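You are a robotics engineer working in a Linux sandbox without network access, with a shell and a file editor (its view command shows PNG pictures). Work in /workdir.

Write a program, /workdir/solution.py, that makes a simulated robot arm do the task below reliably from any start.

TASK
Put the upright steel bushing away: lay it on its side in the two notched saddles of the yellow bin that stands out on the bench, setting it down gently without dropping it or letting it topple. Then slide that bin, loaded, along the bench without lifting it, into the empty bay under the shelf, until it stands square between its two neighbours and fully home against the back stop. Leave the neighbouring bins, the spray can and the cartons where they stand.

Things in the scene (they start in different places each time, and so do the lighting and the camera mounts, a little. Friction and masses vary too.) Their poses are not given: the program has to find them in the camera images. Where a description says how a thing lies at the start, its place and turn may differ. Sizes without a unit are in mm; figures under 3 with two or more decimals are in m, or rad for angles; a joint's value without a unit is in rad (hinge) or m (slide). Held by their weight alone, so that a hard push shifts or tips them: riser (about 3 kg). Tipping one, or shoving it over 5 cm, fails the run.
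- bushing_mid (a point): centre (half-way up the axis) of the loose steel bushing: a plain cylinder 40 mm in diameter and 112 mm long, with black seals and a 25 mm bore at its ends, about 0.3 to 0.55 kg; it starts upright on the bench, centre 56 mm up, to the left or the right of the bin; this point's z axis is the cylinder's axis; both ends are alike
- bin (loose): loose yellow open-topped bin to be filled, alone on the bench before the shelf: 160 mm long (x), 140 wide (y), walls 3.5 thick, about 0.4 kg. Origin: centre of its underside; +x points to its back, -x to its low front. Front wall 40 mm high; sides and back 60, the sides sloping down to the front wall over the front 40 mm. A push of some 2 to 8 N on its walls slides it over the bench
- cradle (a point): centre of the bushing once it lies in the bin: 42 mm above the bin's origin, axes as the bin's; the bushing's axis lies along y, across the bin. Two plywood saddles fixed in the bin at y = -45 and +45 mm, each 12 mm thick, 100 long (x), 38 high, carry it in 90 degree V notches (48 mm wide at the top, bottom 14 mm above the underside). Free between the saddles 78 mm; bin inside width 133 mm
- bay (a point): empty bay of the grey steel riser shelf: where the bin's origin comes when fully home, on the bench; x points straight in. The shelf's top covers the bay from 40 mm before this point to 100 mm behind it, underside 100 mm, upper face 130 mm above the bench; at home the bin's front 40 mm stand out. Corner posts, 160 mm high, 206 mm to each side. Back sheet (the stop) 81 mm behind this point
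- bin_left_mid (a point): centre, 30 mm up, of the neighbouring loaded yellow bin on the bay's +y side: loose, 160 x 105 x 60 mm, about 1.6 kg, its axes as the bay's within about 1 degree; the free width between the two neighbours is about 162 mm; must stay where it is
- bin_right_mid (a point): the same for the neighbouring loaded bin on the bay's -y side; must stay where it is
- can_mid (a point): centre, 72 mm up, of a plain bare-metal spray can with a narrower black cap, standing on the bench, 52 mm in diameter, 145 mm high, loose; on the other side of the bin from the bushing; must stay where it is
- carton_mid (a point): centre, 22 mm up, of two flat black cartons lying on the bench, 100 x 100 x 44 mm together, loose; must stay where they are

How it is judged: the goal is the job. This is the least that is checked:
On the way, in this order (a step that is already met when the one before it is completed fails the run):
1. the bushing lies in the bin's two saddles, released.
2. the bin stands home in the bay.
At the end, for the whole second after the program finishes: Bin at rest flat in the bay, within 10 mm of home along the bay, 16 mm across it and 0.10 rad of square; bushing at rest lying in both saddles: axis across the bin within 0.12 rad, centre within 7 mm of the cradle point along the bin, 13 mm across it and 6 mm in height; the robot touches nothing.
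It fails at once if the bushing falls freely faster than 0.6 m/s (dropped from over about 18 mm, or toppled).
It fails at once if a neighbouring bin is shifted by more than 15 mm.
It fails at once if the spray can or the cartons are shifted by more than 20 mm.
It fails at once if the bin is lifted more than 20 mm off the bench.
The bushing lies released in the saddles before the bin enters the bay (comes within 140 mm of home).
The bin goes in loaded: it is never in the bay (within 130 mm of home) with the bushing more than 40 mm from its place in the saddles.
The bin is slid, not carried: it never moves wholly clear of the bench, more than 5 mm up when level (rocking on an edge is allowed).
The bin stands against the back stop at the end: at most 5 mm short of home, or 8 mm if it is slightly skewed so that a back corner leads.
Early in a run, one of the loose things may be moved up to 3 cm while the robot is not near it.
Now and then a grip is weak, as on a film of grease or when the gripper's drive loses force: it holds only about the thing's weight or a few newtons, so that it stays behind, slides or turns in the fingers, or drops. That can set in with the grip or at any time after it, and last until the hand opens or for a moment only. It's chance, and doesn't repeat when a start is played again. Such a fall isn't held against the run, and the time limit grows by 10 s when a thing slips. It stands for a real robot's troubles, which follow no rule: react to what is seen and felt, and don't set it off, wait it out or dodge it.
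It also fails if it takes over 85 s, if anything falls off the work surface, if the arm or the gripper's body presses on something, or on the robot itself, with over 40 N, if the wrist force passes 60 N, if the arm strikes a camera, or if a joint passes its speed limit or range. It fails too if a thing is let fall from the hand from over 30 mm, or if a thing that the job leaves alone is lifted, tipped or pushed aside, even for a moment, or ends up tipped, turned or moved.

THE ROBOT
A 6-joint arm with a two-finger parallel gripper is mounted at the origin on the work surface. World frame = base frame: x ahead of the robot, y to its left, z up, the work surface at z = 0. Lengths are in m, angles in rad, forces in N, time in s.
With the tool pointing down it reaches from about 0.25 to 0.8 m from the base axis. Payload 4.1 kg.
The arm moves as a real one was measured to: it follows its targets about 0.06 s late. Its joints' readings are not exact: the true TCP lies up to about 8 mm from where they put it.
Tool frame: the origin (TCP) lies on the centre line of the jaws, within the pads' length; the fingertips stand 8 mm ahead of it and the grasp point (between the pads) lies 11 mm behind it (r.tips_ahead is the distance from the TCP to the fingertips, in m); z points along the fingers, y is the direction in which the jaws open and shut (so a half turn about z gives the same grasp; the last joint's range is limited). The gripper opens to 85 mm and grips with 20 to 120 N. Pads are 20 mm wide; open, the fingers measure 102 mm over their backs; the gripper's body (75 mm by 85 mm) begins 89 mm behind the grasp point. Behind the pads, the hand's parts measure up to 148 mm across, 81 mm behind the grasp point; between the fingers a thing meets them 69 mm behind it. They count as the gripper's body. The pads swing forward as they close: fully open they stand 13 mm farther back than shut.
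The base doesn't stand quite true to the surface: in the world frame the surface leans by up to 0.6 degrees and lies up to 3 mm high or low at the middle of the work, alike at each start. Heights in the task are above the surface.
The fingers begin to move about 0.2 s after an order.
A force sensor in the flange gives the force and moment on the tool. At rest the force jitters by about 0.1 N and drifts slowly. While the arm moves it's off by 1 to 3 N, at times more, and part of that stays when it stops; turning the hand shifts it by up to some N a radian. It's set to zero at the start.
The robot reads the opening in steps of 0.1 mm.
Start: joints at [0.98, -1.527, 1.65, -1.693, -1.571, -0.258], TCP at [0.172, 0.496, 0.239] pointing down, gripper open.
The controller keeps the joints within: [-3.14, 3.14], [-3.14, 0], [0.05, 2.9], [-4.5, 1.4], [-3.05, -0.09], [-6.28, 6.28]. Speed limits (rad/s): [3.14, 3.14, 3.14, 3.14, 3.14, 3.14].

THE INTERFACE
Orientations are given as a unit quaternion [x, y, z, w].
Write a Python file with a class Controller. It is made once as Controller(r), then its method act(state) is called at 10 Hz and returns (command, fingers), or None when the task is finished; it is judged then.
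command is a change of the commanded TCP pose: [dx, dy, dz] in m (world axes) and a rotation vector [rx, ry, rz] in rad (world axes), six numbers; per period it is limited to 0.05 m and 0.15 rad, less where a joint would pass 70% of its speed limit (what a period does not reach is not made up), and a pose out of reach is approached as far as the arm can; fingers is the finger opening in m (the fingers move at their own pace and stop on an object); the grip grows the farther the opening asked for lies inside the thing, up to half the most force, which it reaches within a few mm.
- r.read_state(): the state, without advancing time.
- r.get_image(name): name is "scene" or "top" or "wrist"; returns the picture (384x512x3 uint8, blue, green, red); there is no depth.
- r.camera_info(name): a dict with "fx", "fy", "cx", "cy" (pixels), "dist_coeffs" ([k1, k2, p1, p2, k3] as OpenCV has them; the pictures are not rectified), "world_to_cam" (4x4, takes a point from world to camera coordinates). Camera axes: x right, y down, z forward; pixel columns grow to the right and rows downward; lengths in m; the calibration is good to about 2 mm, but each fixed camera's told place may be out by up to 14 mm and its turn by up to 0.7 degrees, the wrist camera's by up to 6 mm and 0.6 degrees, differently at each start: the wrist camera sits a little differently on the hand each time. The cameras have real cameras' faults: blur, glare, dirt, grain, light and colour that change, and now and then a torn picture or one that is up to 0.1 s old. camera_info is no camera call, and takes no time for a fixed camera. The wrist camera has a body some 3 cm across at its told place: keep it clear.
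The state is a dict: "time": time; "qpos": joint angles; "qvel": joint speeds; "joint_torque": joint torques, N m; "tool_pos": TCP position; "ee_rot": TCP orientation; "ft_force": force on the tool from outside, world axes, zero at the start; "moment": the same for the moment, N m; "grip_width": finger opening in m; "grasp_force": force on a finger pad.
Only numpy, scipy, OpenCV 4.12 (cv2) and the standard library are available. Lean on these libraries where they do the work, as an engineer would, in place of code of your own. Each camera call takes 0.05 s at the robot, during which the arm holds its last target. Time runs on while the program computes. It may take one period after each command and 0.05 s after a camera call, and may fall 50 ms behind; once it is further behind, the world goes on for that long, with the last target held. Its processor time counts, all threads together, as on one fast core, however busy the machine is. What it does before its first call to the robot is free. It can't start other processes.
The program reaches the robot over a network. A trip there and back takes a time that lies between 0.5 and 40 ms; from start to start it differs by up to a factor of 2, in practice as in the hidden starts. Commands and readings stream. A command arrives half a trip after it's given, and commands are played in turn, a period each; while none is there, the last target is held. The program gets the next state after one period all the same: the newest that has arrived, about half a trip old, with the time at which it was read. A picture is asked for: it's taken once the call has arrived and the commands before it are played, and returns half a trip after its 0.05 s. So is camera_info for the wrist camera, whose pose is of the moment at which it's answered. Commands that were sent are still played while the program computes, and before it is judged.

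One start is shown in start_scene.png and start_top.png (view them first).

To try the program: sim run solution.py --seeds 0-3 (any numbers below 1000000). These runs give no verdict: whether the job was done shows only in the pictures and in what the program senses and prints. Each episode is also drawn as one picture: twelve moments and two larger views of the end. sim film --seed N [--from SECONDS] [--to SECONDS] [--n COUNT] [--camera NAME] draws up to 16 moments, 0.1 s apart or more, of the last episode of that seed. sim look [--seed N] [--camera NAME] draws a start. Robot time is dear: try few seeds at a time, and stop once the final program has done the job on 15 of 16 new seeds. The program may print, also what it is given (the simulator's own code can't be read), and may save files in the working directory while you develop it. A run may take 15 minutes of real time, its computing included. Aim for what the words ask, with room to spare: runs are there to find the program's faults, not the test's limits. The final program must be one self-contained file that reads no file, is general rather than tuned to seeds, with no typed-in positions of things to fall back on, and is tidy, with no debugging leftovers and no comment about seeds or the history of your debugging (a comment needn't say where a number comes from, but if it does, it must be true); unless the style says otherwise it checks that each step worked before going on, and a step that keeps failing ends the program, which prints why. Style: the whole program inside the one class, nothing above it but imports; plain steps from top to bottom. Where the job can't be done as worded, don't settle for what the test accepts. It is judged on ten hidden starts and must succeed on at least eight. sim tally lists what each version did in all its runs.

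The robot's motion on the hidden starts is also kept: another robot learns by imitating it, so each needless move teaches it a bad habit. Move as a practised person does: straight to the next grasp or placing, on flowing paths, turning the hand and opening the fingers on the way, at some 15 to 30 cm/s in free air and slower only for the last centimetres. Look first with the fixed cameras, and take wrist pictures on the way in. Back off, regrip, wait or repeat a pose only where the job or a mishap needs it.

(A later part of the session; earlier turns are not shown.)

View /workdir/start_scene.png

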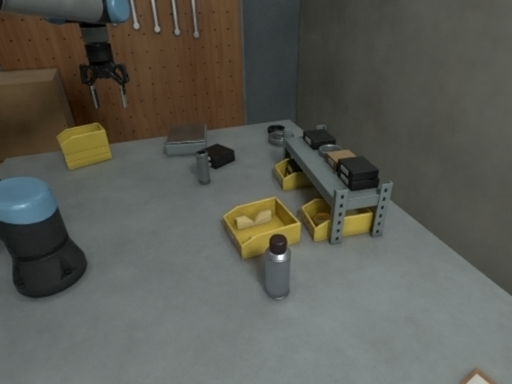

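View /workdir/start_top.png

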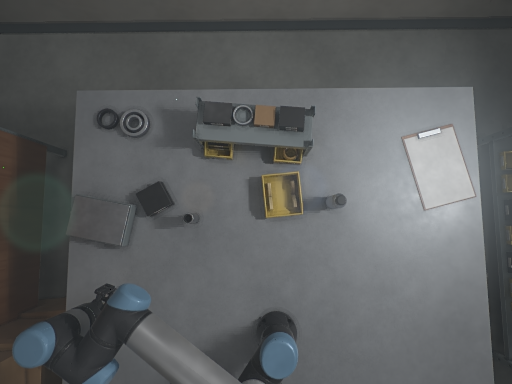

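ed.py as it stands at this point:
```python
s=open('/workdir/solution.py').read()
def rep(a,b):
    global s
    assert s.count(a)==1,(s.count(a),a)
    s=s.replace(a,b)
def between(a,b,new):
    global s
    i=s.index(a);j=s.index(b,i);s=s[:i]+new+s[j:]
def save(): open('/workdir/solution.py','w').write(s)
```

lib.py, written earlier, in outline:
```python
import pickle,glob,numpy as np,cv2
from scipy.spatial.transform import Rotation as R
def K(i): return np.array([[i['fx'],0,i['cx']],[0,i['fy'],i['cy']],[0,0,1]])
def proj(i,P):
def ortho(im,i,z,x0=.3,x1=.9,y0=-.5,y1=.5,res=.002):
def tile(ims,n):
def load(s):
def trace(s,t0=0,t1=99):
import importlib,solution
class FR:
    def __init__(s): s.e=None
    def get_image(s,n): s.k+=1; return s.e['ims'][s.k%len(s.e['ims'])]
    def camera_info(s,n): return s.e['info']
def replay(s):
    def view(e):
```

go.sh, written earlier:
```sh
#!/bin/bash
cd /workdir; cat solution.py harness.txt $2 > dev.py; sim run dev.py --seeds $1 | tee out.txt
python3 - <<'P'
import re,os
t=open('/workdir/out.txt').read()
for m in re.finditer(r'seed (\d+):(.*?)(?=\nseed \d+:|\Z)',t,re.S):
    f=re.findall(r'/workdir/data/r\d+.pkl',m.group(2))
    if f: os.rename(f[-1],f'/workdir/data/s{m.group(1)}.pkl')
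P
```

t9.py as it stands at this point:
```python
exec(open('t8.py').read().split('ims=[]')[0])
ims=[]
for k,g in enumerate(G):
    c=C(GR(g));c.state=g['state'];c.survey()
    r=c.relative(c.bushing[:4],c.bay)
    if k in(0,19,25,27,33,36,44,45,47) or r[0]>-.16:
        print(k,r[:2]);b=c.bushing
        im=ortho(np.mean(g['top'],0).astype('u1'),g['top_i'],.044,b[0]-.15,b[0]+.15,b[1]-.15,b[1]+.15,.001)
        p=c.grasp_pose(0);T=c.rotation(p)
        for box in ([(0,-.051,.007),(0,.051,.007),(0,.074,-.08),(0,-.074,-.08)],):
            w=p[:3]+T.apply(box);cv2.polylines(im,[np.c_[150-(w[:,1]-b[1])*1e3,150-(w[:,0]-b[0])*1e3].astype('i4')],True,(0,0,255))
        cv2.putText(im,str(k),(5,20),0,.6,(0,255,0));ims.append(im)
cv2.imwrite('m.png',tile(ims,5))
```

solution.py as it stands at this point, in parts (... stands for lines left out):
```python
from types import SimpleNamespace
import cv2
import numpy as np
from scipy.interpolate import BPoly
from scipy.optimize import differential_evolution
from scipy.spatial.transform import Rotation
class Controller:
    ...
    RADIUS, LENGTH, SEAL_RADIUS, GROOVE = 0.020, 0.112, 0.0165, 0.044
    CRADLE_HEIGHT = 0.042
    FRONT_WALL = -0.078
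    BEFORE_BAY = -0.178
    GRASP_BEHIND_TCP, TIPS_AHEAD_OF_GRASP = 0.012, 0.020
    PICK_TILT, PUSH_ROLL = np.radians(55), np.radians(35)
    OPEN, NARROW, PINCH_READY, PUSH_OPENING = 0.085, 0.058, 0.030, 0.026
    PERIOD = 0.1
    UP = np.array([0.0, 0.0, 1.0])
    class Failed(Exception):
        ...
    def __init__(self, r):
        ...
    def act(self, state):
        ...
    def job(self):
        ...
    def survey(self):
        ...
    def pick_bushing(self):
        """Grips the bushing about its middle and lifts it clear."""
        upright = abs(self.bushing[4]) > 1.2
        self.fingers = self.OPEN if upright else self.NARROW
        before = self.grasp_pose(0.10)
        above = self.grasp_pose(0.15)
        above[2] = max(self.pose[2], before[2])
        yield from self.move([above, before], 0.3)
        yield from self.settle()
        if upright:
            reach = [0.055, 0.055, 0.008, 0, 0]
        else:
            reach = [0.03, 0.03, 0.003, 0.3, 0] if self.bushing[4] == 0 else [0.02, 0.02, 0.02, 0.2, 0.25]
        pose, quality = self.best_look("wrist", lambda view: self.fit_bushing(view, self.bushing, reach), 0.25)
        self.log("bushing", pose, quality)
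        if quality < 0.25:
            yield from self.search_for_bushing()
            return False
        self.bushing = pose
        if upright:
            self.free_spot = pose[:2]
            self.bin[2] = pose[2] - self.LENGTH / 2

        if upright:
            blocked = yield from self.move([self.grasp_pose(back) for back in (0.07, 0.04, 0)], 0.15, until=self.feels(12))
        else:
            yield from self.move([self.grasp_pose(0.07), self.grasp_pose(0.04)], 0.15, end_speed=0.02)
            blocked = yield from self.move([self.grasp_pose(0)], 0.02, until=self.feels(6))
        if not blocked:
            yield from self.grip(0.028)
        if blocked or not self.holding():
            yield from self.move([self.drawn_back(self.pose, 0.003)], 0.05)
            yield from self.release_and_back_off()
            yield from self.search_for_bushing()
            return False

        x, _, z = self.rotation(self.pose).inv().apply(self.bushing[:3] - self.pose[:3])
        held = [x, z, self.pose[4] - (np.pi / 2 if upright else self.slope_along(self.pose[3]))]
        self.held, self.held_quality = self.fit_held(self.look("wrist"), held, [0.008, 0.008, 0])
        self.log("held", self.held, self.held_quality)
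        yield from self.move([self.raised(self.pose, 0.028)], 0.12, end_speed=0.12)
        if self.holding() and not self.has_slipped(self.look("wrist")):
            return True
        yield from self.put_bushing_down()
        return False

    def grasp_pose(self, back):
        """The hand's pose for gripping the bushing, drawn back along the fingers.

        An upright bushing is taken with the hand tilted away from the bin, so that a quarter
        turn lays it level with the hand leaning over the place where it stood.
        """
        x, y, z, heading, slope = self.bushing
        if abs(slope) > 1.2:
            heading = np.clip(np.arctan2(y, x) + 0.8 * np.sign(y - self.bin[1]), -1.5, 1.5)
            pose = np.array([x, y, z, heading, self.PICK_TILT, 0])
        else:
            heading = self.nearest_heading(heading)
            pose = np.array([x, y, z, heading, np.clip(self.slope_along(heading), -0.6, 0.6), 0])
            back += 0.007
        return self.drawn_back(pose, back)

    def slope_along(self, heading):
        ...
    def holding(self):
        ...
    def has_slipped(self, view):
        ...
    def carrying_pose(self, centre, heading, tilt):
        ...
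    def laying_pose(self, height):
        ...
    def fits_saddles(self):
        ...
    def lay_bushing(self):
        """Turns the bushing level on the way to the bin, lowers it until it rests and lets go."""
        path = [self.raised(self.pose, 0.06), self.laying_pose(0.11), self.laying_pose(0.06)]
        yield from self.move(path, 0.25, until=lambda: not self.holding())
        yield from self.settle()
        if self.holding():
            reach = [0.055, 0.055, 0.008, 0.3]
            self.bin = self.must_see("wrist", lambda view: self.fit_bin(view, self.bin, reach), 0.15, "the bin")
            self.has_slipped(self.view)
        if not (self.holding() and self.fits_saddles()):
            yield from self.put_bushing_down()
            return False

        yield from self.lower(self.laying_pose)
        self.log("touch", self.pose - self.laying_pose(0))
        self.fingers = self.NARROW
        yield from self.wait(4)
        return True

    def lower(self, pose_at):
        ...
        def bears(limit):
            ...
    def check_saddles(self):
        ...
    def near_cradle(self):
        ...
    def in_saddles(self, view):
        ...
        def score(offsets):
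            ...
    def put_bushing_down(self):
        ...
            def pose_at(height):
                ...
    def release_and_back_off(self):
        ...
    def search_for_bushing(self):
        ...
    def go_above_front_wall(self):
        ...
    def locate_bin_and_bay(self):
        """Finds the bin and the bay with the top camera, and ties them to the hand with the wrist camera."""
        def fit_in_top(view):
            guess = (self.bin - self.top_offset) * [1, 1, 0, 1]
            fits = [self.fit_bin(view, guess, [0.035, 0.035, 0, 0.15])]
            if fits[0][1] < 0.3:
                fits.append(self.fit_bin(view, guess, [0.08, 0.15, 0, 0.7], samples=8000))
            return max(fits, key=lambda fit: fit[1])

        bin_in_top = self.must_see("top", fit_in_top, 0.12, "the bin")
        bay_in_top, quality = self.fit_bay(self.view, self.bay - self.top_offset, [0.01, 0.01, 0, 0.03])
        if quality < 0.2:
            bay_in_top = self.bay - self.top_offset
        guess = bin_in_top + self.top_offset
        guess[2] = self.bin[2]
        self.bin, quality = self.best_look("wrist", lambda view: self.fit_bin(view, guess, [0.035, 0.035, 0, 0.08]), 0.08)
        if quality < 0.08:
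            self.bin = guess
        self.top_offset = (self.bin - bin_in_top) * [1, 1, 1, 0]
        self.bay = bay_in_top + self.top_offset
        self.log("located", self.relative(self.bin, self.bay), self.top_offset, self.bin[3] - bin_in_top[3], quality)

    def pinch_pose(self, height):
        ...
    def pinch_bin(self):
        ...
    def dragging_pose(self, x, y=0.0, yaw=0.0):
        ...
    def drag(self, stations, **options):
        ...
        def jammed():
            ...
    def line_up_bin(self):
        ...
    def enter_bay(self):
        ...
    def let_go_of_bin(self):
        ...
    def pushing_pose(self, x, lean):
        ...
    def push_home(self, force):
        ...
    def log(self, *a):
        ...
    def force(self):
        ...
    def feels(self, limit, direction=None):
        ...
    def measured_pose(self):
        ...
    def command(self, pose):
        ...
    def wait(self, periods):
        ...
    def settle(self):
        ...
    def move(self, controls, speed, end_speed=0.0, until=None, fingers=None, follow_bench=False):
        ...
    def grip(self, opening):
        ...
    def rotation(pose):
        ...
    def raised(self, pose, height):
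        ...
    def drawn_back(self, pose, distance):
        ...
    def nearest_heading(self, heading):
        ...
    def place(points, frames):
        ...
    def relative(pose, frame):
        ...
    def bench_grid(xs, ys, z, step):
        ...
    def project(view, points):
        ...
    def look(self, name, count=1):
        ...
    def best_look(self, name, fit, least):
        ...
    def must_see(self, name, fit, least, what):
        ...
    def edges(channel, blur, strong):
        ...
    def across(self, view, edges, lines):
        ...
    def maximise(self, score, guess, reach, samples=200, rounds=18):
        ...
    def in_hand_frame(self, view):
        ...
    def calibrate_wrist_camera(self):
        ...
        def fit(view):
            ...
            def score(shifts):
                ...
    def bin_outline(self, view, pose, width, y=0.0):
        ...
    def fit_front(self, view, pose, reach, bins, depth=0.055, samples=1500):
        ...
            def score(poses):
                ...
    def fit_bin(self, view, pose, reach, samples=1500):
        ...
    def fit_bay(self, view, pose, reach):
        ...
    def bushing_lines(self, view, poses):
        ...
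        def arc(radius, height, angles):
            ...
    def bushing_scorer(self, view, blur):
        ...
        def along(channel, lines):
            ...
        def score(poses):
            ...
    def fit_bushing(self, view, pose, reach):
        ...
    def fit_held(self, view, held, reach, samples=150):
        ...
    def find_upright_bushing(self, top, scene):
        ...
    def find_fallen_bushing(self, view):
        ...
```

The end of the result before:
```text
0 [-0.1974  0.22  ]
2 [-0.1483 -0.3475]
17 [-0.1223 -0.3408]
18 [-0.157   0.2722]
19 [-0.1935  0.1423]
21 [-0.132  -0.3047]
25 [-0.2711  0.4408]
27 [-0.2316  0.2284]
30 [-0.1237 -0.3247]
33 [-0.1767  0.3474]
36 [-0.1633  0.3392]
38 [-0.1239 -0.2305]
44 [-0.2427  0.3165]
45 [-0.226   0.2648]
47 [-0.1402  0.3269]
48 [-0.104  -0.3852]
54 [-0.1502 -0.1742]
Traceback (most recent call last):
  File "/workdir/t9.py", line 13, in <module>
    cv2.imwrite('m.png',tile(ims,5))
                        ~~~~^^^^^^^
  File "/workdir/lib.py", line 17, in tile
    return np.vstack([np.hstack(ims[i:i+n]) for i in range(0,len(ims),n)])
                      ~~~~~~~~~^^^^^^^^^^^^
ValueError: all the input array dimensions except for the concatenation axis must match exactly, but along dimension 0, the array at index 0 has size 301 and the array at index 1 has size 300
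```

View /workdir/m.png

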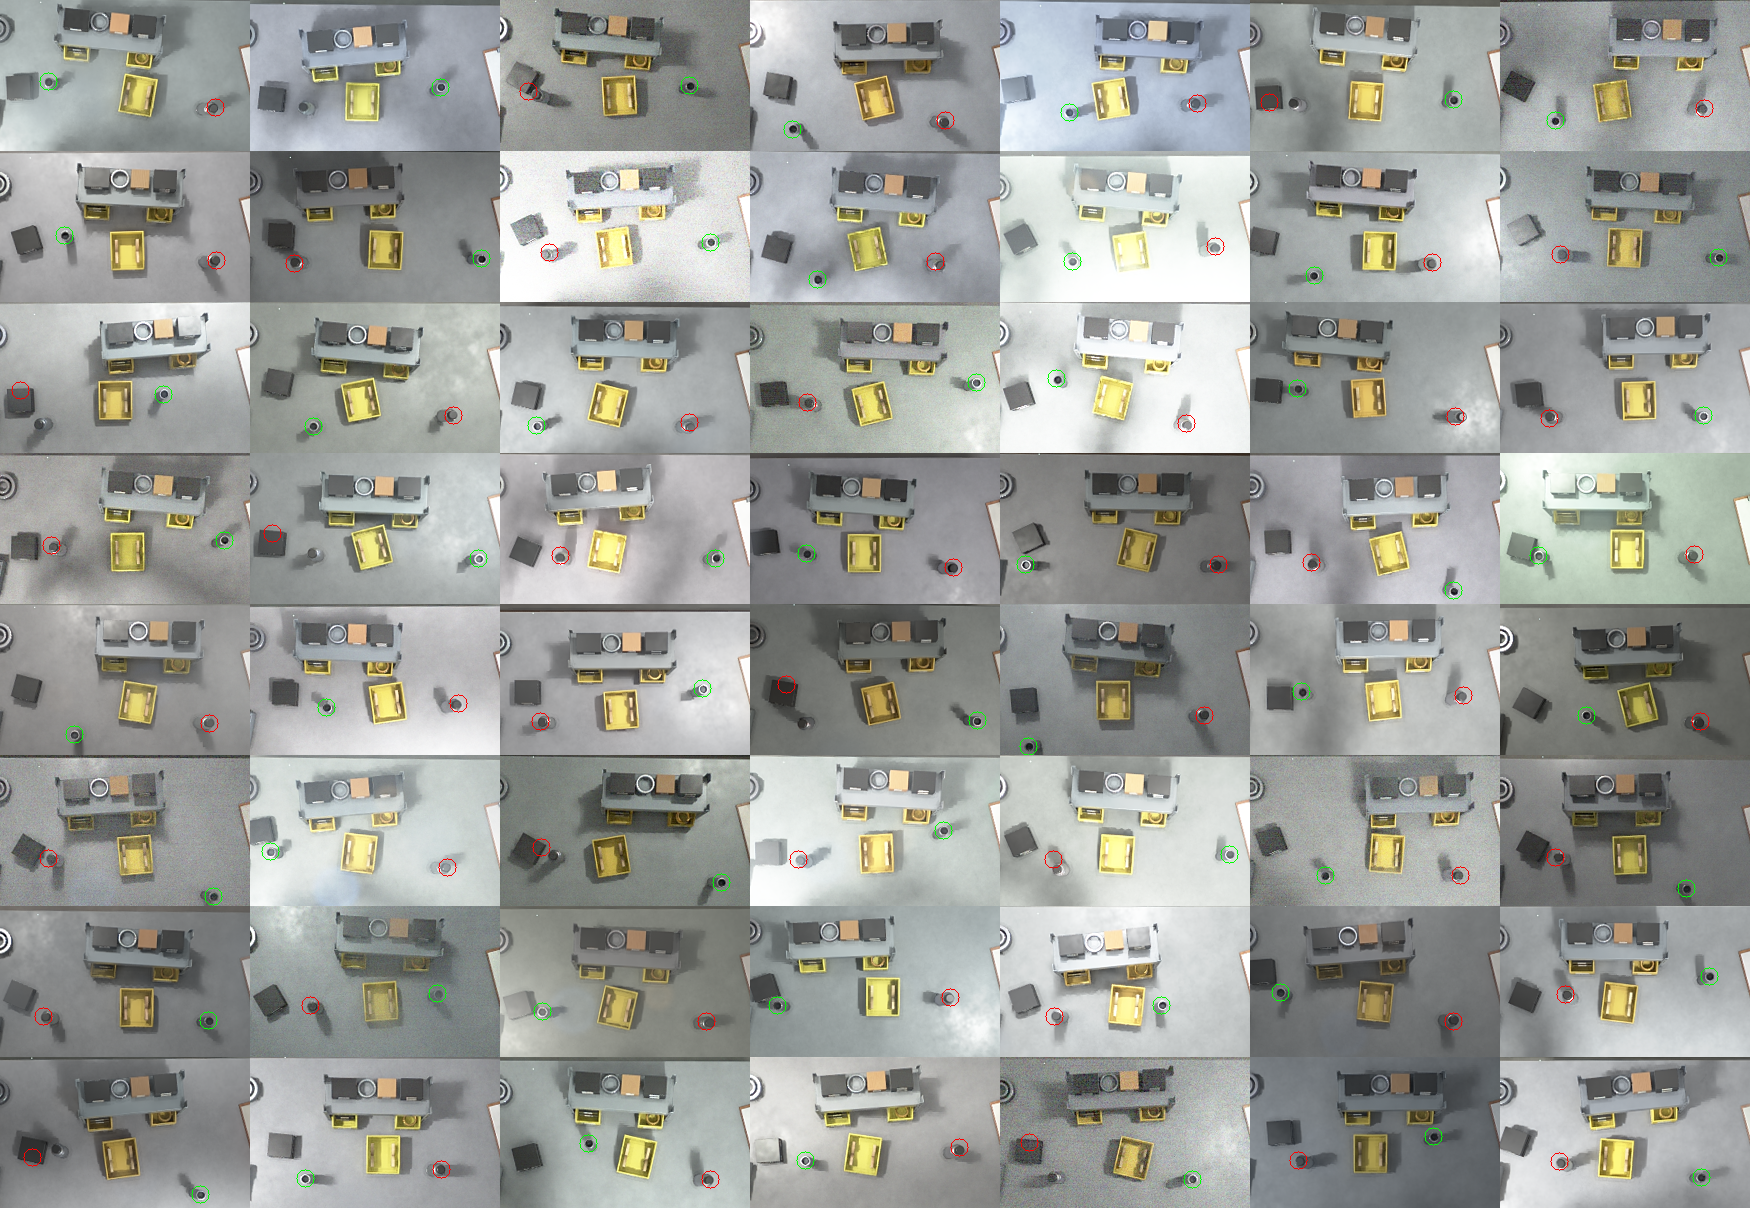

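```bash
cd /workdir; sed -i 's/ims.append(im)/ims.append(im[:300,:300])/' t9.py; python3 t9.py >/dev/null
```

View /workdir/m.png

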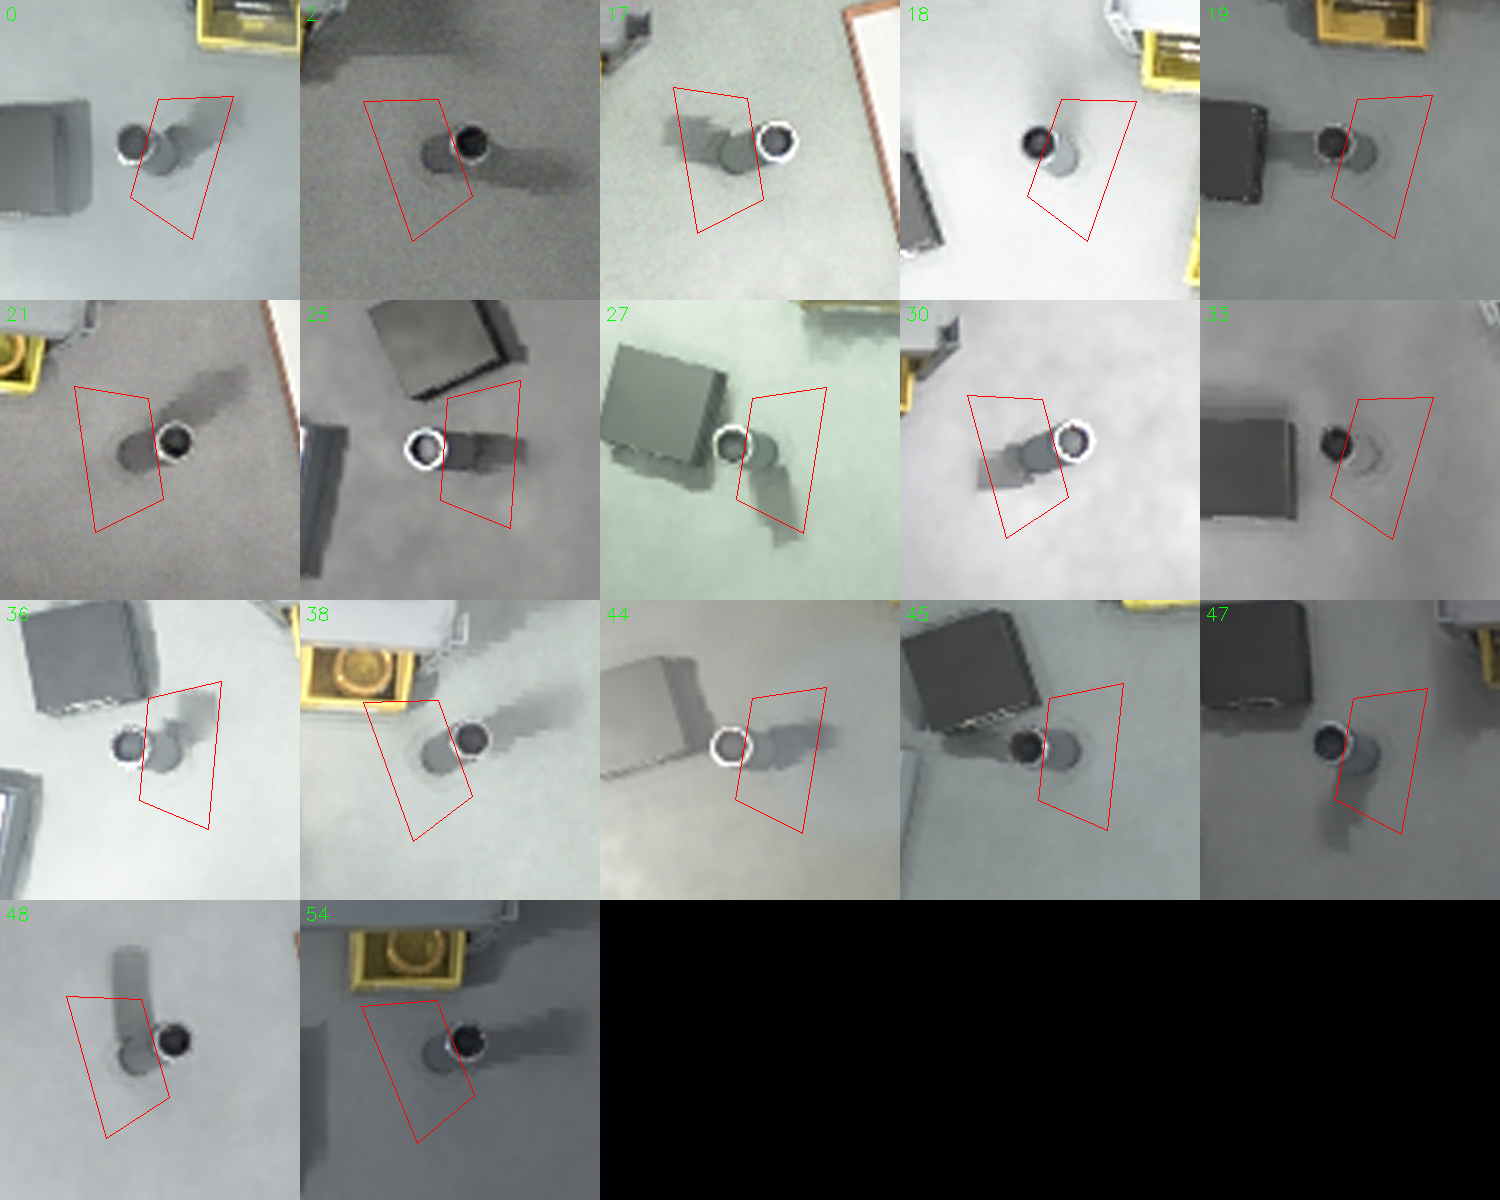

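```bash
cd /workdir; python3 - <<'E'
from ed import *
rep('''            heading = np.clip(np.arctan2(y, x) + 0.8 * np.sign(y - self.bin[1]), -1.5, 1.5)
            pose = np.array([x, y, z, heading, self.PICK_TILT, 0])
''','''            widest = np.interp(self.relative(self.bushing[:4], self.bay)[0], [-0.17, -0.11], [1.5, 0.9])
            heading = np.clip(np.arctan2(y, x) + 0.8 * np.sign(y - self.bin[1]), -widest, widest)
            pose = np.array([x, y, z + 0.005, heading, self.PICK_TILT, 0])
''')
rep('''        turn lays it level with the hand leaning over the place where it stood.
''','''        turn lays it level with the hand leaning over the place where it stood. Near the shelf the
        hand comes in more from the front, and it grips high enough to clear the cartons.
''')
rep('''        path = [self.raised(self.pose, 0.06), self.laying_pose(0.11), self.laying_pose(0.06)]
''','''        clear = self.raised(self.pose, 0.06)
        clear[0] -= max(self.relative(self.pose[:4], self.bay)[0] + 0.15, 0)
        path = [clear, self.laying_pose(0.11), self.laying_pose(0.06)]
''')
rep('''        bay_in_top, quality = self.fit_bay(self.view, self.bay - self.top_offset, [0.01, 0.01, 0, 0.03])
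        if quality < 0.2:
            bay_in_top = self.bay - self.top_offset
''','''        bay_in_top = self.bay - self.top_offset
''')
rep('''"""Finds the bin and the bay with the top camera, and ties them to the hand with the wrist camera."""''','''"""Finds the bin with the top and the wrist camera; their difference corrects the bay's place too."""''')
rep('''        if quality < 0.25:
            yield from self.search_for_bushing()
            return False
        self.bushing = pose
''','''        if quality < 0.36:
            if self.second_choice is None:
                yield from self.search_for_bushing()
            else:
                yield from self.move([self.raised(self.drawn_back(self.pose, 0.03), 0.13)], 0.25)
                self.bushing, self.second_choice = self.second_choice, None
            return False
        self.bushing, self.second_choice = pose, None
''')
rep("self.bushing, reach), 0.25)","self.bushing, reach), 0.36)")
rep('''            blocked = yield from self.move([self.grasp_pose(0)], 0.02, until=self.feels(6))
''','''            blocked = yield from self.move([self.grasp_pose(0)], 0.018, until=self.feels(4))
        if blocked:
            yield self.command(self.drawn_back(self.pose, 0.004))
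            blocked = upright or np.linalg.norm(self.pose[:3] - self.grasp_pose(0)[:3]) > 0.011
''')
rep("end_speed=0.02)","end_speed=0.018)")
rep('''            yield from self.move([self.drawn_back(self.pose, 0.003)], 0.05)
''','')
save()
E
cat > inj2.txt <<'E'

_B2=Controller
class Controller(_B2):
    def survey(s):
        super().survey(); s.bushing,s.second_choice=s.second_choice,s.bushing
    def lay_bushing(s):
        raise s.Failed('test over'); yield
E
./go.sh 3-6 inj2.txt | grep -v "^    /work"
```

```text
seed 3: ran (12.67 s, 0.69 s of it while the program computed)
  peaks (forces smoothed over 0.04 s; joint_speed as a share of its limit): {'wrist_N': 6.15, 'joint_speed': 0.7}
  printed:
    0.0 mount [0.0015 0.0007 0.0016] 0.59
    0.0 survey [0.514  0.0012 0.     0.23  ] 0.59 [ 0.7049 -0.0478  0.      0.0178] 0.48 [0.3839 0.3306 0.056  0.     1.5708] 0.49
    4.2 bushing [ 0.4133 -0.3112  0.0568  0.      1.5708] 0.22
    9.0 resync [-0.0004 -0.0036 -0.0004 -0.0222 -0.0048 -0.0007]
    9.2 bushing [0.3688 0.3357 0.0587 0.     1.5708] 0.73
    10.9 held [-0.0024  0.0018 -0.6109] 0.68
    11.3 slip? [-0.0019  0.0008 -0.6109] 0.69
    Stopped: test over
seed 4: ran (11.08 s, 0.59 s of it while the program computed)
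  peaks (forces smoothed over 0.04 s; joint_speed as a share of its limit): {'wrist_N': 5.03, 'joint_speed': 0.38}
  printed:
    0.0 mount [ 0.0002  0.0003 -0.005 ] 0.73
    0.0 survey [ 0.5023  0.0374  0.     -0.076 ] 0.61 [ 0.7348  0.0438  0.     -0.0983] 0.59 [ 0.5006 -0.3135  0.056   0.      1.5708] 0.59
    2.9 bushing [0.5016 0.4355 0.0431 0.     1.5708] 0.14
    7.7 bushing [ 0.506  -0.3075  0.0599  0.      1.5708] 0.63
    9.3 held [-0.0039  0.0029 -0.6109] 0.59
    9.7 slip? [-0.0041  0.0032 -0.6109] 0.59
    Stopped: test over
seed 5: ran (12.41 s, 0.67 s of it while the program computed)
  peaks (forces smoothed over 0.04 s; joint_speed as a share of its limit): {'wrist_N': 4.48, 'joint_speed': 0.58}
  printed:
    0.0 mount [-0.0021 -0.0012 -0.0046] 0.58
    0.0 survey [0.5103 0.057  0.     0.1598] 0.62 [ 0.7171 -0.0842  0.     -0.0563] 0.6 [0.4518 0.2226 0.056  0.     1.5708] 0.54
    4.3 bushing [ 0.4968 -0.3243  0.0651  0.      1.5708] 0.21
    8.9 bushing [0.4724 0.2061 0.059  0.     1.5708] 0.68
    10.7 held [-0.0032  0.0037 -0.6109] 0.55
    11.0 slip? [-0.003   0.003  -0.6109] 0.61
    Stopped: test over
seed 6: ran (12.4 s, 0.71 s of it while the program computed)
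  peaks (forces smoothed over 0.04 s; joint_speed as a share of its limit): {'wrist_N': 6.65, 'joint_speed': 0.59}
  printed:
    0.0 mount [ 0.0021 -0.0015  0.0034] 0.74
    0.0 survey [0.5011 0.0527 0.     0.1474] 0.6 [ 0.7209 -0.143   0.     -0.0318] 0.55 [0.4194 0.2795 0.056  0.     1.5708] 0.48
    4.3 bushing [ 0.4682 -0.3424  0.0611  0.      1.5708] 0.23
    9.0 bushing [0.4086 0.2721 0.0589 0.     1.5708] 0.59
    10.7 held [-0.0027  0.003  -0.6109] 0.54
    11.0 slip? [-0.0028  0.0029 -0.6109] 0.54
    Stopped: test over
seed 3 drawn, picture: /workdir/pics/film_89_3.png
seed 4 drawn, picture: /workdir/pics/film_89_4.png
seed 5 drawn, picture: /workdir/pics/film_89_5.png
seed 6 drawn, picture: /workdir/pics/film_89_6.png
4 run
```

```bash
cd /workdir; python3 - <<'E'
from ed import *
import ed
ed.s=ed.s.replace("0.36","0.3")
rep("self.bushing, self.second_choice = self.second_choice, None","self.bushing, self.second_choice = self.second_choice, self.bushing")
save()
E
cat > inj3.txt <<'E'

_B2=Controller
class Controller(_B2):
    def act(s,st):
        out=super().act(st)
        if not hasattr(s,'u'):
            g=np.random.default_rng(int(abs(s.bin[1])*1e3));s.u=g.uniform(-.2,.9); s.w=g.uniform(.0394,.0399);s.wb=g.uniform(.003,.007);s.n=0;s.m=0; print('inject',s.u,s.w,s.wb)
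        if out is None: return out
        if hasattr(s,'held') and s.pose[4]<s.u and s.n<99:
            if s.fingers>.03: s.n=99
            else: s.n+=1; return out[0],s.w
        if s.fingers==0 and s.m<99:
            s.m=1; return out[0],s.wb
        if s.m==1: s.m=99
        return out
E
./go.sh 16-19 inj3.txt | grep -v "^    /work"
```

```text
seed 16: ran (23.73 s, 3.75 s of it while the program computed)
  peaks (forces smoothed over 0.04 s; joint_speed as a share of its limit): {'wrist_N': 12.65, 'joint_speed': 0.7}
  printed:
    0.0 mount [0.0054 0.0014 0.0024] 0.73
    0.0 survey [0.4988 0.0123 0.     0.2385] 0.59 [ 0.7145 -0.0686  0.     -0.0376] 0.58 [ 0.5791 -0.4044  0.056   0.      1.5708] 0.6
    inject 0.07590690391929072 0.03987337647142971 0.0037572815381590454
    4.6 bushing [ 0.5909 -0.3705  0.0583  0.      1.5708] 0.61
    6.2 held [-0.0035 -0.0002 -0.6109] 0.59
    6.5 slip? [-0.0038  0.0005 -0.6109] 0.56
    8.9   see wrist [0.502  0.0743 0.0161 0.0123] 0.15
    8.9 slip? [-0.0113 -0.0024 -0.6109] 0.1
    8.9 slip?? [-0.0078  0.0173 -1.1616] 0.28
    11.7 resync [-0.0318  0.0388 -0.0042 -0.0008  0.034   0.0205]
    17.0 resync [-0.0766  0.0817 -0.0134 -0.0014  0.0549  0.0522]
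    17.2 bushing [ 0.5637 -0.3852  0.0389 -1.6901  0.    ] 0.03
    18.6 search [ 0.5564 -0.172   0.0361 -0.3542  0.    ] 0.28
    20.1 search [ 0.5563 -0.1722  0.0361 -0.3532  0.    ] 0.28
    21.3 search [ 0.5564 -0.1719  0.0361 -0.3577  0.    ] 0.27
    Stopped: the bushing is lost from sight
seed 17: ran (23.02 s, 0.71 s of it while the program computed)
  peaks (forces smoothed over 0.04 s; joint_speed as a share of its limit): {'wrist_N': 11.39, 'joint_speed': 0.57}
  printed:
    0.0 mount [-0.0015  0.0012  0.0026] 0.62
    0.0 survey [ 0.4913  0.0713  0.     -0.2396] 0.62 [ 0.7246  0.0068  0.     -0.0278] 0.61 [0.4057 0.3522 0.056  0.     1.5708] 0.53
    inject 0.07875504518103299 0.03966376941782321 0.0060439462350017495
    2.8 bushing [0.4225 0.3394 0.0592 0.     1.5708] 0.69
    4.5 held [-0.003   0.0022 -0.6109] 0.58
    4.8 slip? [-0.003   0.0022 -0.6109] 0.63
    7.2   see wrist [ 0.527   0.0755  0.0087 -0.2476] 0.33
    7.2 slip? [-0.0029  0.0014 -0.6109] 0.43
    9.1 touch [ 0.      0.     -0.0027  0.      0.      0.    ]
    11.0   see top [ 0.5081  0.0867  0.     -0.2391] 0.44
    11.0 located [-0.2186  0.0739  0.     -0.2281] [ 0.0202 -0.0152  0.0087 -0.    ] -0.02 0.31
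    11.0 saddles [-0.0001  0.0029 -0.0025  0.022   0.0278] 0.51
    13.9   see top [0.5421 0.0616 0.     0.1688] 0.44
    13.9 located [-0.1839  0.0498  0.      0.1858] [ 0.0195 -0.0151  0.0083 -0.    ] -0.01 0.2
    13.9 slip [-0.0066  0.0498  0.      0.1858]
    15.7   see top [0.5425 0.0607 0.     0.1887] 0.42
    15.7 located [-0.1835  0.0489  0.      0.1718] [ 0.0198 -0.0143  0.0083 -0.    ] -0.04 0.32
    18.0   see top [0.5494 0.0123 0.     0.0017] 0.4
    18.0 located [-0.1752  0.0006  0.     -0.0054] [ 0.0207 -0.0155  0.008  -0.    ] -0.03 0.15
    18.0 slip [ 0.0037 -0.0006  0.     -0.0054]
    20.9 home True [-0.0026  0.0001  0.      0.      0.      0.    ]
    21.7   see top [ 0.7267  0.0076  0.     -0.021 ] 0.52
    21.7 end [0.0021 0.0009 0.0068]
    Done: the bushing lies in the saddles and the bin is home.
seed 18: ran (22.68 s, 0.75 s of it while the program computed)
  peaks (forces smoothed over 0.04 s; joint_speed as a share of its limit): {'wrist_N': 11.11, 'joint_speed': 0.37}
  printed:
    0.0 mount [ 0.0056 -0.0005  0.0035] 0.7
    0.0 survey [ 0.5225  0.0526  0.     -0.2411] 0.59 [ 0.7301 -0.0091  0.     -0.0699] 0.52 [0.5925 0.2734 0.056  0.     1.5708] 0.54
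    inject 0.47733925028267615 0.03968711314781764 0.005078174316759714
    3.5 bushing [0.5898 0.2634 0.0618 0.     1.5708] 0.58
    5.1 held [-0.0034  0.0039 -0.6109] 0.4
    5.5 slip? [-0.0036  0.0041 -0.6109] 0.42
    7.8   see wrist [ 0.5396  0.0447  0.0074 -0.2587] 0.21
    7.8 slip? [-0.0035  0.004  -0.6109] 0.25
    9.7 touch [ 0.      0.     -0.0024  0.      0.      0.    ]
    11.6   see top [ 0.5391  0.0513  0.     -0.2429] 0.43
    11.6 located [-0.1947  0.0469  0.     -0.2019] [ 0.0013 -0.0117  0.0074 -0.    ] -0.03 0.22
    11.6 saddles [-0.0012  0.0041 -0.002   0.0095  0.0247] 0.48
    14.1   see top [0.5546 0.0397 0.     0.0254] 0.45
    14.1 located [-0.1784  0.0364  0.      0.0608] [ 0.0008 -0.0109  0.007  -0.    ] -0.03 0.14
    14.1 slip [-0.001   0.0372  0.      0.0608]
    15.8   see top [0.5548 0.0397 0.     0.0097] 0.51
    15.8 located [-0.1782  0.0364  0.      0.0681] [ 0.0005 -0.0121  0.007  -0.    ] -0.01 0.27
    17.9   see top [ 0.5541  0.0027  0.     -0.0392] 0.49
    17.9 located [-0.1763 -0.0006  0.     -0.0003] [ 0.0027 -0.0122  0.0067 -0.    ] -0.03 0.11
    17.9 slip [ 0.0038 -0.0005  0.     -0.0003]
    20.5 home True [-0.0068  0.0005  0.      0.      0.      0.    ]
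    21.3   see top [ 0.7295 -0.0106  0.     -0.0854] 0.53
    21.3 end [-0.0004 -0.0016 -0.0155]
    Done: the bushing lies in the saddles and the bin is home.
seed 19: ran (23.6 s, 0.69 s of it while the program computed)
  peaks (forces smoothed over 0.04 s; joint_speed as a share of its limit): {'wrist_N': 9.15, 'joint_speed': 0.45}
  printed:
    0.0 mount [ 0.0032  0.0038 -0.0016] 0.71
    0.0 survey [0.5221 0.026  0.     0.0662] 0.59 [ 0.7341  0.1507  0.     -0.0809] 0.55 [0.5525 0.3082 0.056  0.     1.5708] 0.48
    inject -0.023206643444791397 0.0394001560175855 0.003866393857851268
    3.2 bushing [0.5507 0.297  0.0571 0.     1.5708] 0.47
    4.8 held [-0.004   0.0005 -0.6109] 0.47
    5.2 slip? [-0.0042  0.001  -0.6109] 0.49
    7.5   see wrist [0.4871 0.0144 0.0058 0.0401] 0.27
    7.5 slip? [-0.0014 -0.0041 -0.6109] 0.43
    7.5 slip?? [ 0.0002 -0.0054 -0.6382] 0.53
    9.2 touch [ 0.     0.     0.001  0.    -0.     0.   ]
    11.2   see top [0.495  0.0264 0.     0.068 ] 0.48
    11.2 located [-0.2283 -0.1431  0.      0.1098] [-0.0055 -0.0179  0.0058 -0.    ] -0.04 0.33
    11.2 saddles [-0.0008  0.0004 -0.0016 -0.0002  0.0219] 0.44
    14.5   see top [ 0.554   0.1344  0.     -0.1164] 0.43
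    14.5 located [-0.1782 -0.0307  0.     -0.0823] [-0.0043 -0.0275  0.0068 -0.    ] -0.05 0.08
    14.5 slip [ 0.0017 -0.0402  0.     -0.0823]
    16.2   see top [ 0.5541  0.1342  0.     -0.1168] 0.38
    16.2 located [-0.1781 -0.0309  0.     -0.061 ] [-0.0036 -0.0162  0.0068 -0.    ] -0.02 0.33
    18.4   see top [ 0.5592  0.163   0.     -0.072 ] 0.41
    18.4 located [-0.1753 -0.0019  0.     -0.0265] [-0.0024 -0.0182  0.0068 -0.    ] -0.04 0.13
    18.4 slip [ 0.004  -0.0037  0.     -0.0265]
    21.4 home True [ 0.0002 -0.      0.      0.      0.      0.    ]
    22.2   see top [ 0.7408  0.1504  0.     -0.0759] 0.48
    22.2 end [0.0067 0.0003 0.005 ]
    Done: the bushing lies in the saddles and the bin is home.
seed 16 drawn, picture: /workdir/pics/film_93_16.png
seed 17 drawn, picture: /workdir/pics/film_93_17.png
seed 18 drawn, picture: /workdir/pics/film_93_18.png
seed 19 drawn, picture: /workdir/pics/film_93_19.png
4 run
```

View /workdir/pics/film_93_16.png

```bash
cd /workdir; python3 -c "
from lib import *
trace(18,19.6,20.8)
for k,v in load(16):
    if k=='st' and 8.5<v['time']<17.2 and int(v['time']*10)%3==0: print('%.1f'%v['time'],v['cmd'].round(3),v['qpos'].round(2),v['qvel'].round(1),v['grip_width'],round(v['grasp_force']))
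ims=[v['ims'][0] for k,v in load(16) if k=='img' and v['name']=='wrist'][3:7]+[v['ims'][0] for k,v in load(18) if k=='img' and v['name']=='wrist'][4:5]+[v['ims'][0] for k,v in load(18) if k=='img'][-1:]
cv2.imwrite('m.png',tile(ims,3))"
```

View /workdir/m.png

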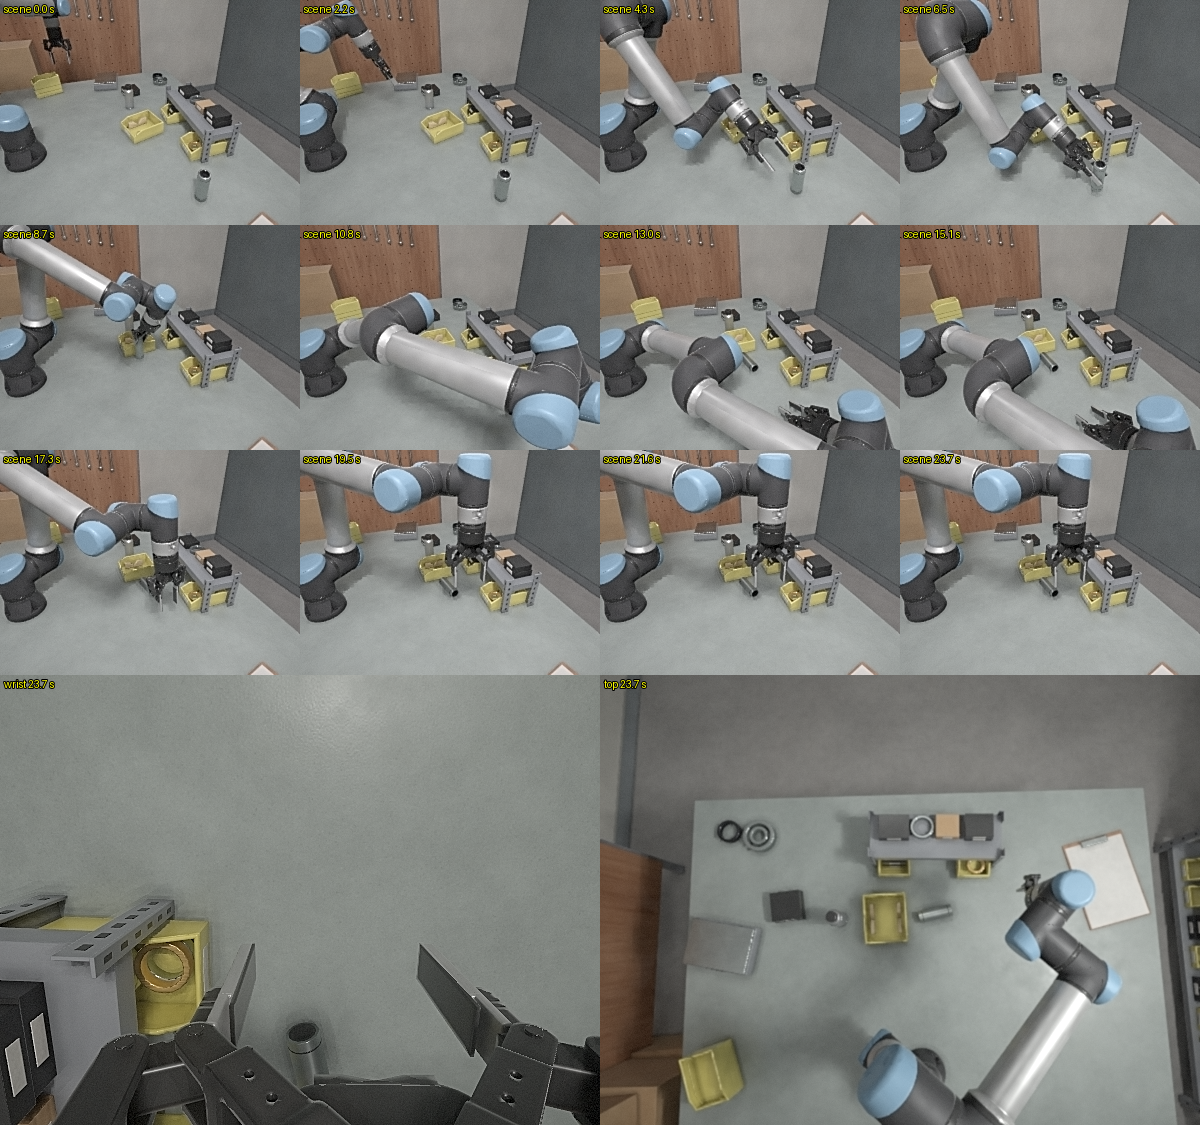

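```text
19.62 [ 0.601  -0.012   0.0475  1.5009  0.     -0.442 ] [-9.2  0.6 -0.5] [-2.2 -1.2  2.9] [0.05 1.17 0.04] 26 26.0 2
19.73 [ 0.6083 -0.0126  0.0478  1.5009  0.     -0.5014] [-10.9   0.7  -0.6] [-1.6 -0.4  3.1] [0.06 1.17 0.05] 26 26.0 2
19.82 [ 0.6182 -0.0133  0.0482  1.5009  0.     -0.5601] [-14.3   1.   -0.6] [-3.5 -0.6  2.6] [0.06 1.25 0.04] 26 26.0 1
19.93 [ 0.6298 -0.0141  0.0484  1.5009  0.     -0.5992] [-17.6   1.2  -0.5] [-2.1 -1.   1.2] [0.08 1.34 0.04] 26 26.0 1
20.02 [ 0.6376 -0.0146  0.0485  1.5009  0.     -0.6098] [-15.    1.1  -0.4] [-3.1  1.1  2.1] [0.08 1.37 0.06] 26 26.0 1
20.12 [ 0.6412 -0.0149  0.0485  1.5009  0.     -0.6109] [-8.6  0.6 -0.3] [-1.  -0.5  2.1] [0.07 1.19 0.05] 26 26.0 1
20.23 [ 0.6426 -0.015   0.0485  1.5009  0.     -0.6109] [-3.7  0.2 -0.1] [-1.3 -0.9  0.8] [0.06 1.26 0.04] 26 26.0 1
20.32 [ 0.644  -0.0151  0.0485  1.5009  0.     -0.6109] [-2.3  0.1 -0.1] [-0.8 -0.8  0.5] [0.08 1.34 0.05] 26 26.0 1
20.43 [ 0.6454 -0.0152  0.0485  1.5009  0.     -0.6109] [-2.3  0.2 -0.1] [-1.5 -0.5  0.7] [0.08 1.38 0.05] 26 26.0 1
--- home
20.52 [ 0.6438 -0.0151  0.0508  1.5009  0.     -0.6109] [ 0.6  0.1 -2.5] [-9.6  3.1  6. ] [0.82 2.64 0.47] 26 26.0 5
20.62 [ 0.6389 -0.0147  0.0578  1.5009  0.     -0.6109] [ 5.6 -0.2 -8.8] [ 0.5 -0.1 -2.6] [0.09 1.19 0.06] 26 26.0 0
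20.73 [ 0.631  -0.0142  0.069   1.5009  0.     -0.6109] [ 10.7  -0.8 -15.8] [ 2.6 -0.4 -1.2] [0.05 0.92 0.05] 26 26.0 0
8.7 [ 0.499  0.01   0.102 -1.332 -0.611  0.   ] [-0.52 -1.31  1.81 -1.63 -1.14  0.72] [ 0.   0.   0.  -0.1  0.  -0. ] 0.0399 6
9.4 [ 0.504 -0.007  0.121 -1.332 -0.634  0.   ] [-0.52 -1.31  1.8  -1.61 -1.14  0.71] [-0.1 -0.  -0.2  0.3  0.  -0.1] 0.0399 4
9.7 [ 0.52  -0.075  0.138 -1.332 -0.727  0.   ] [-0.59 -1.25  1.67 -1.46 -1.14  0.62] [-0.4  0.4 -0.7  0.7  0.  -0.5] 0.0399 0
10.0 [ 0.537 -0.148  0.141 -1.332 -0.828  0.   ] [-0.69 -1.11  1.46 -1.26 -1.14  0.49] [-0.3  0.6 -0.8  0.7 -0.  -0.4] 0.0399 0
10.3 [ 0.555 -0.221  0.138 -1.332 -0.93   0.   ] [-0.77 -0.92  1.19 -1.05 -1.15  0.38] [-0.2  0.7 -1.   0.7 -0.  -0.3] 0.0399 0
10.6 [ 0.572 -0.294  0.127 -1.332 -1.03   0.   ] [-0.84 -0.69  0.84 -0.8  -1.17  0.29] [-0.2  0.9 -1.4  0.9 -0.1 -0.3] 0.0399 0
10.9 [ 0.588 -0.36   0.104 -1.332 -1.122  0.   ] [-0.88 -0.35  0.26 -0.46 -1.18  0.23] [-0.1  1.2 -2.2  1.2 -0.  -0.2] 0.0399 0
11.2 [ 0.595 -0.388  0.074 -1.332 -1.16   0.   ] [-0.92 -0.19  0.05 -0.35 -1.19  0.19] [-0.1  0.2  0.  -0.1 -0.  -0.1] 0.0399 0
11.5 [ 0.595 -0.389  0.066 -1.332 -1.162  0.   ] [-0.93 -0.17  0.06 -0.37 -1.19  0.18] [ 0.  -0.   0.1 -0.1  0.  -0. ] 0.0399 0
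11.8 [ 0.595 -0.389  0.066 -1.332 -1.162  0.   ] [-0.93 -0.17  0.07 -0.38 -1.19  0.18] [-0. -0. -0. -0. -0. -0.] 0.0399 0
12.1 [ 0.578 -0.368  0.057 -1.333 -1.143  0.011] [-0.93 -0.16  0.05 -0.37 -1.19  0.18] [-0.  0. -0. -0. -0. -0.] 0.0399 0
12.4 [ 0.594 -0.388  0.047 -1.332 -1.161  0.001] [-0.93 -0.14  0.05 -0.38 -1.19  0.18] [-0.   0.1 -0.  -0.  -0.  -0. ] 0.0399 0
12.7 [ 0.595 -0.389  0.041 -1.332 -1.162  0.   ] [-0.94 -0.13  0.06 -0.39 -1.19  0.18] [ 0.  -0.   0.1 -0.1 -0.   0. ] 0.0399 0
13.0 [ 0.595 -0.389  0.038 -1.332 -1.162  0.   ] [-0.94 -0.14  0.08 -0.41 -1.19  0.18] [ 0.  -0.   0.1 -0.1 -0.  -0. ] 0.0399 0
13.3 [ 0.595 -0.389  0.034 -1.332 -1.162  0.   ] [-0.94 -0.14  0.1  -0.43 -1.19  0.18] [ 0.  -0.   0.1 -0.   0.  -0. ] 0.0399 0
13.6 [ 0.595 -0.389  0.03  -1.332 -1.162  0.   ] [-0.94 -0.15  0.12 -0.44 -1.19  0.18] [ 0. -0.  0. -0.  0. -0.] 0.0399 0
13.9 [ 0.595 -0.389  0.028 -1.332 -1.162  0.   ] [-0.94 -0.15  0.13 -0.45 -1.19  0.18] [ 0. -0.  0. -0.  0. -0.] 0.0399 0
14.2 [ 0.595 -0.389  0.028 -1.332 -1.162  0.   ] [-0.94 -0.15  0.13 -0.45 -1.19  0.18] [ 0. -0. -0. -0.  0. -0.] 0.052079999999999994 0
14.5 [ 0.601 -0.411  0.038 -1.332 -1.162  0.   ] [-0.94 -0.11  0.05 -0.41 -1.19  0.17] [-0.   0.  -0.1  0.1 -0.  -0. ] 0.05796 0
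14.8 [ 0.611 -0.454  0.057 -1.332 -1.162  0.   ] [-0.96 -0.13  0.05 -0.4  -1.2   0.17] [-0.1 -0.1 -0.   0.  -0.  -0. ] 0.05796 0
15.1 [ 0.615 -0.469  0.064 -1.332 -1.162  0.   ] [-0.98 -0.15  0.05 -0.4  -1.21  0.16] [-0. -0.  0.  0. -0. -0.] 0.05796 0
15.4 [ 0.613 -0.46   0.071 -1.332 -1.054  0.   ] [-0.98 -0.25  0.25 -0.52 -1.21  0.17] [ 0.  -0.9  1.7 -1.1 -0.   0.1] 0.05796 0
15.7 [ 0.606 -0.434  0.092 -1.332 -0.744  0.   ] [-0.96 -0.58  0.77 -0.93 -1.24  0.25] [ 0.1 -1.3  1.8 -1.7 -0.2  0.4] 0.05796 0
16.0 [ 0.599 -0.404  0.116 -1.332 -0.392  0.   ] [-0.91 -0.93  1.24 -1.41 -1.32  0.38] [ 0.2 -1.   1.3 -1.5 -0.3  0.4] 0.05796 0
16.3 [ 0.594 -0.381  0.134 -1.332 -0.128  0.   ] [-0.83 -1.19  1.57 -1.8  -1.43  0.5 ] [ 0.3 -0.6  0.8 -1.  -0.4  0.3] 0.05796 0
16.6 [ 0.591 -0.371  0.143 -1.332 -0.008  0.   ] [-0.77 -1.31  1.73 -2.02 -1.53  0.57] [ 0.1 -0.2  0.3 -0.5 -0.2  0.1] 0.05796 0
16.9 [ 0.591 -0.371  0.143 -1.332  0.     0.   ] [-0.75 -1.34  1.78 -2.08 -1.56  0.59] [ 0.  0.  0. -0. -0.  0.] 0.05796 0
17.2 [ 0.514 -0.289  0.133 -1.334  0.055  0.052] [-0.75 -1.34  1.78 -2.08 -1.56  0.59] [ 0.  0.  0. -0.  0. -0.] 0.05796 0
```

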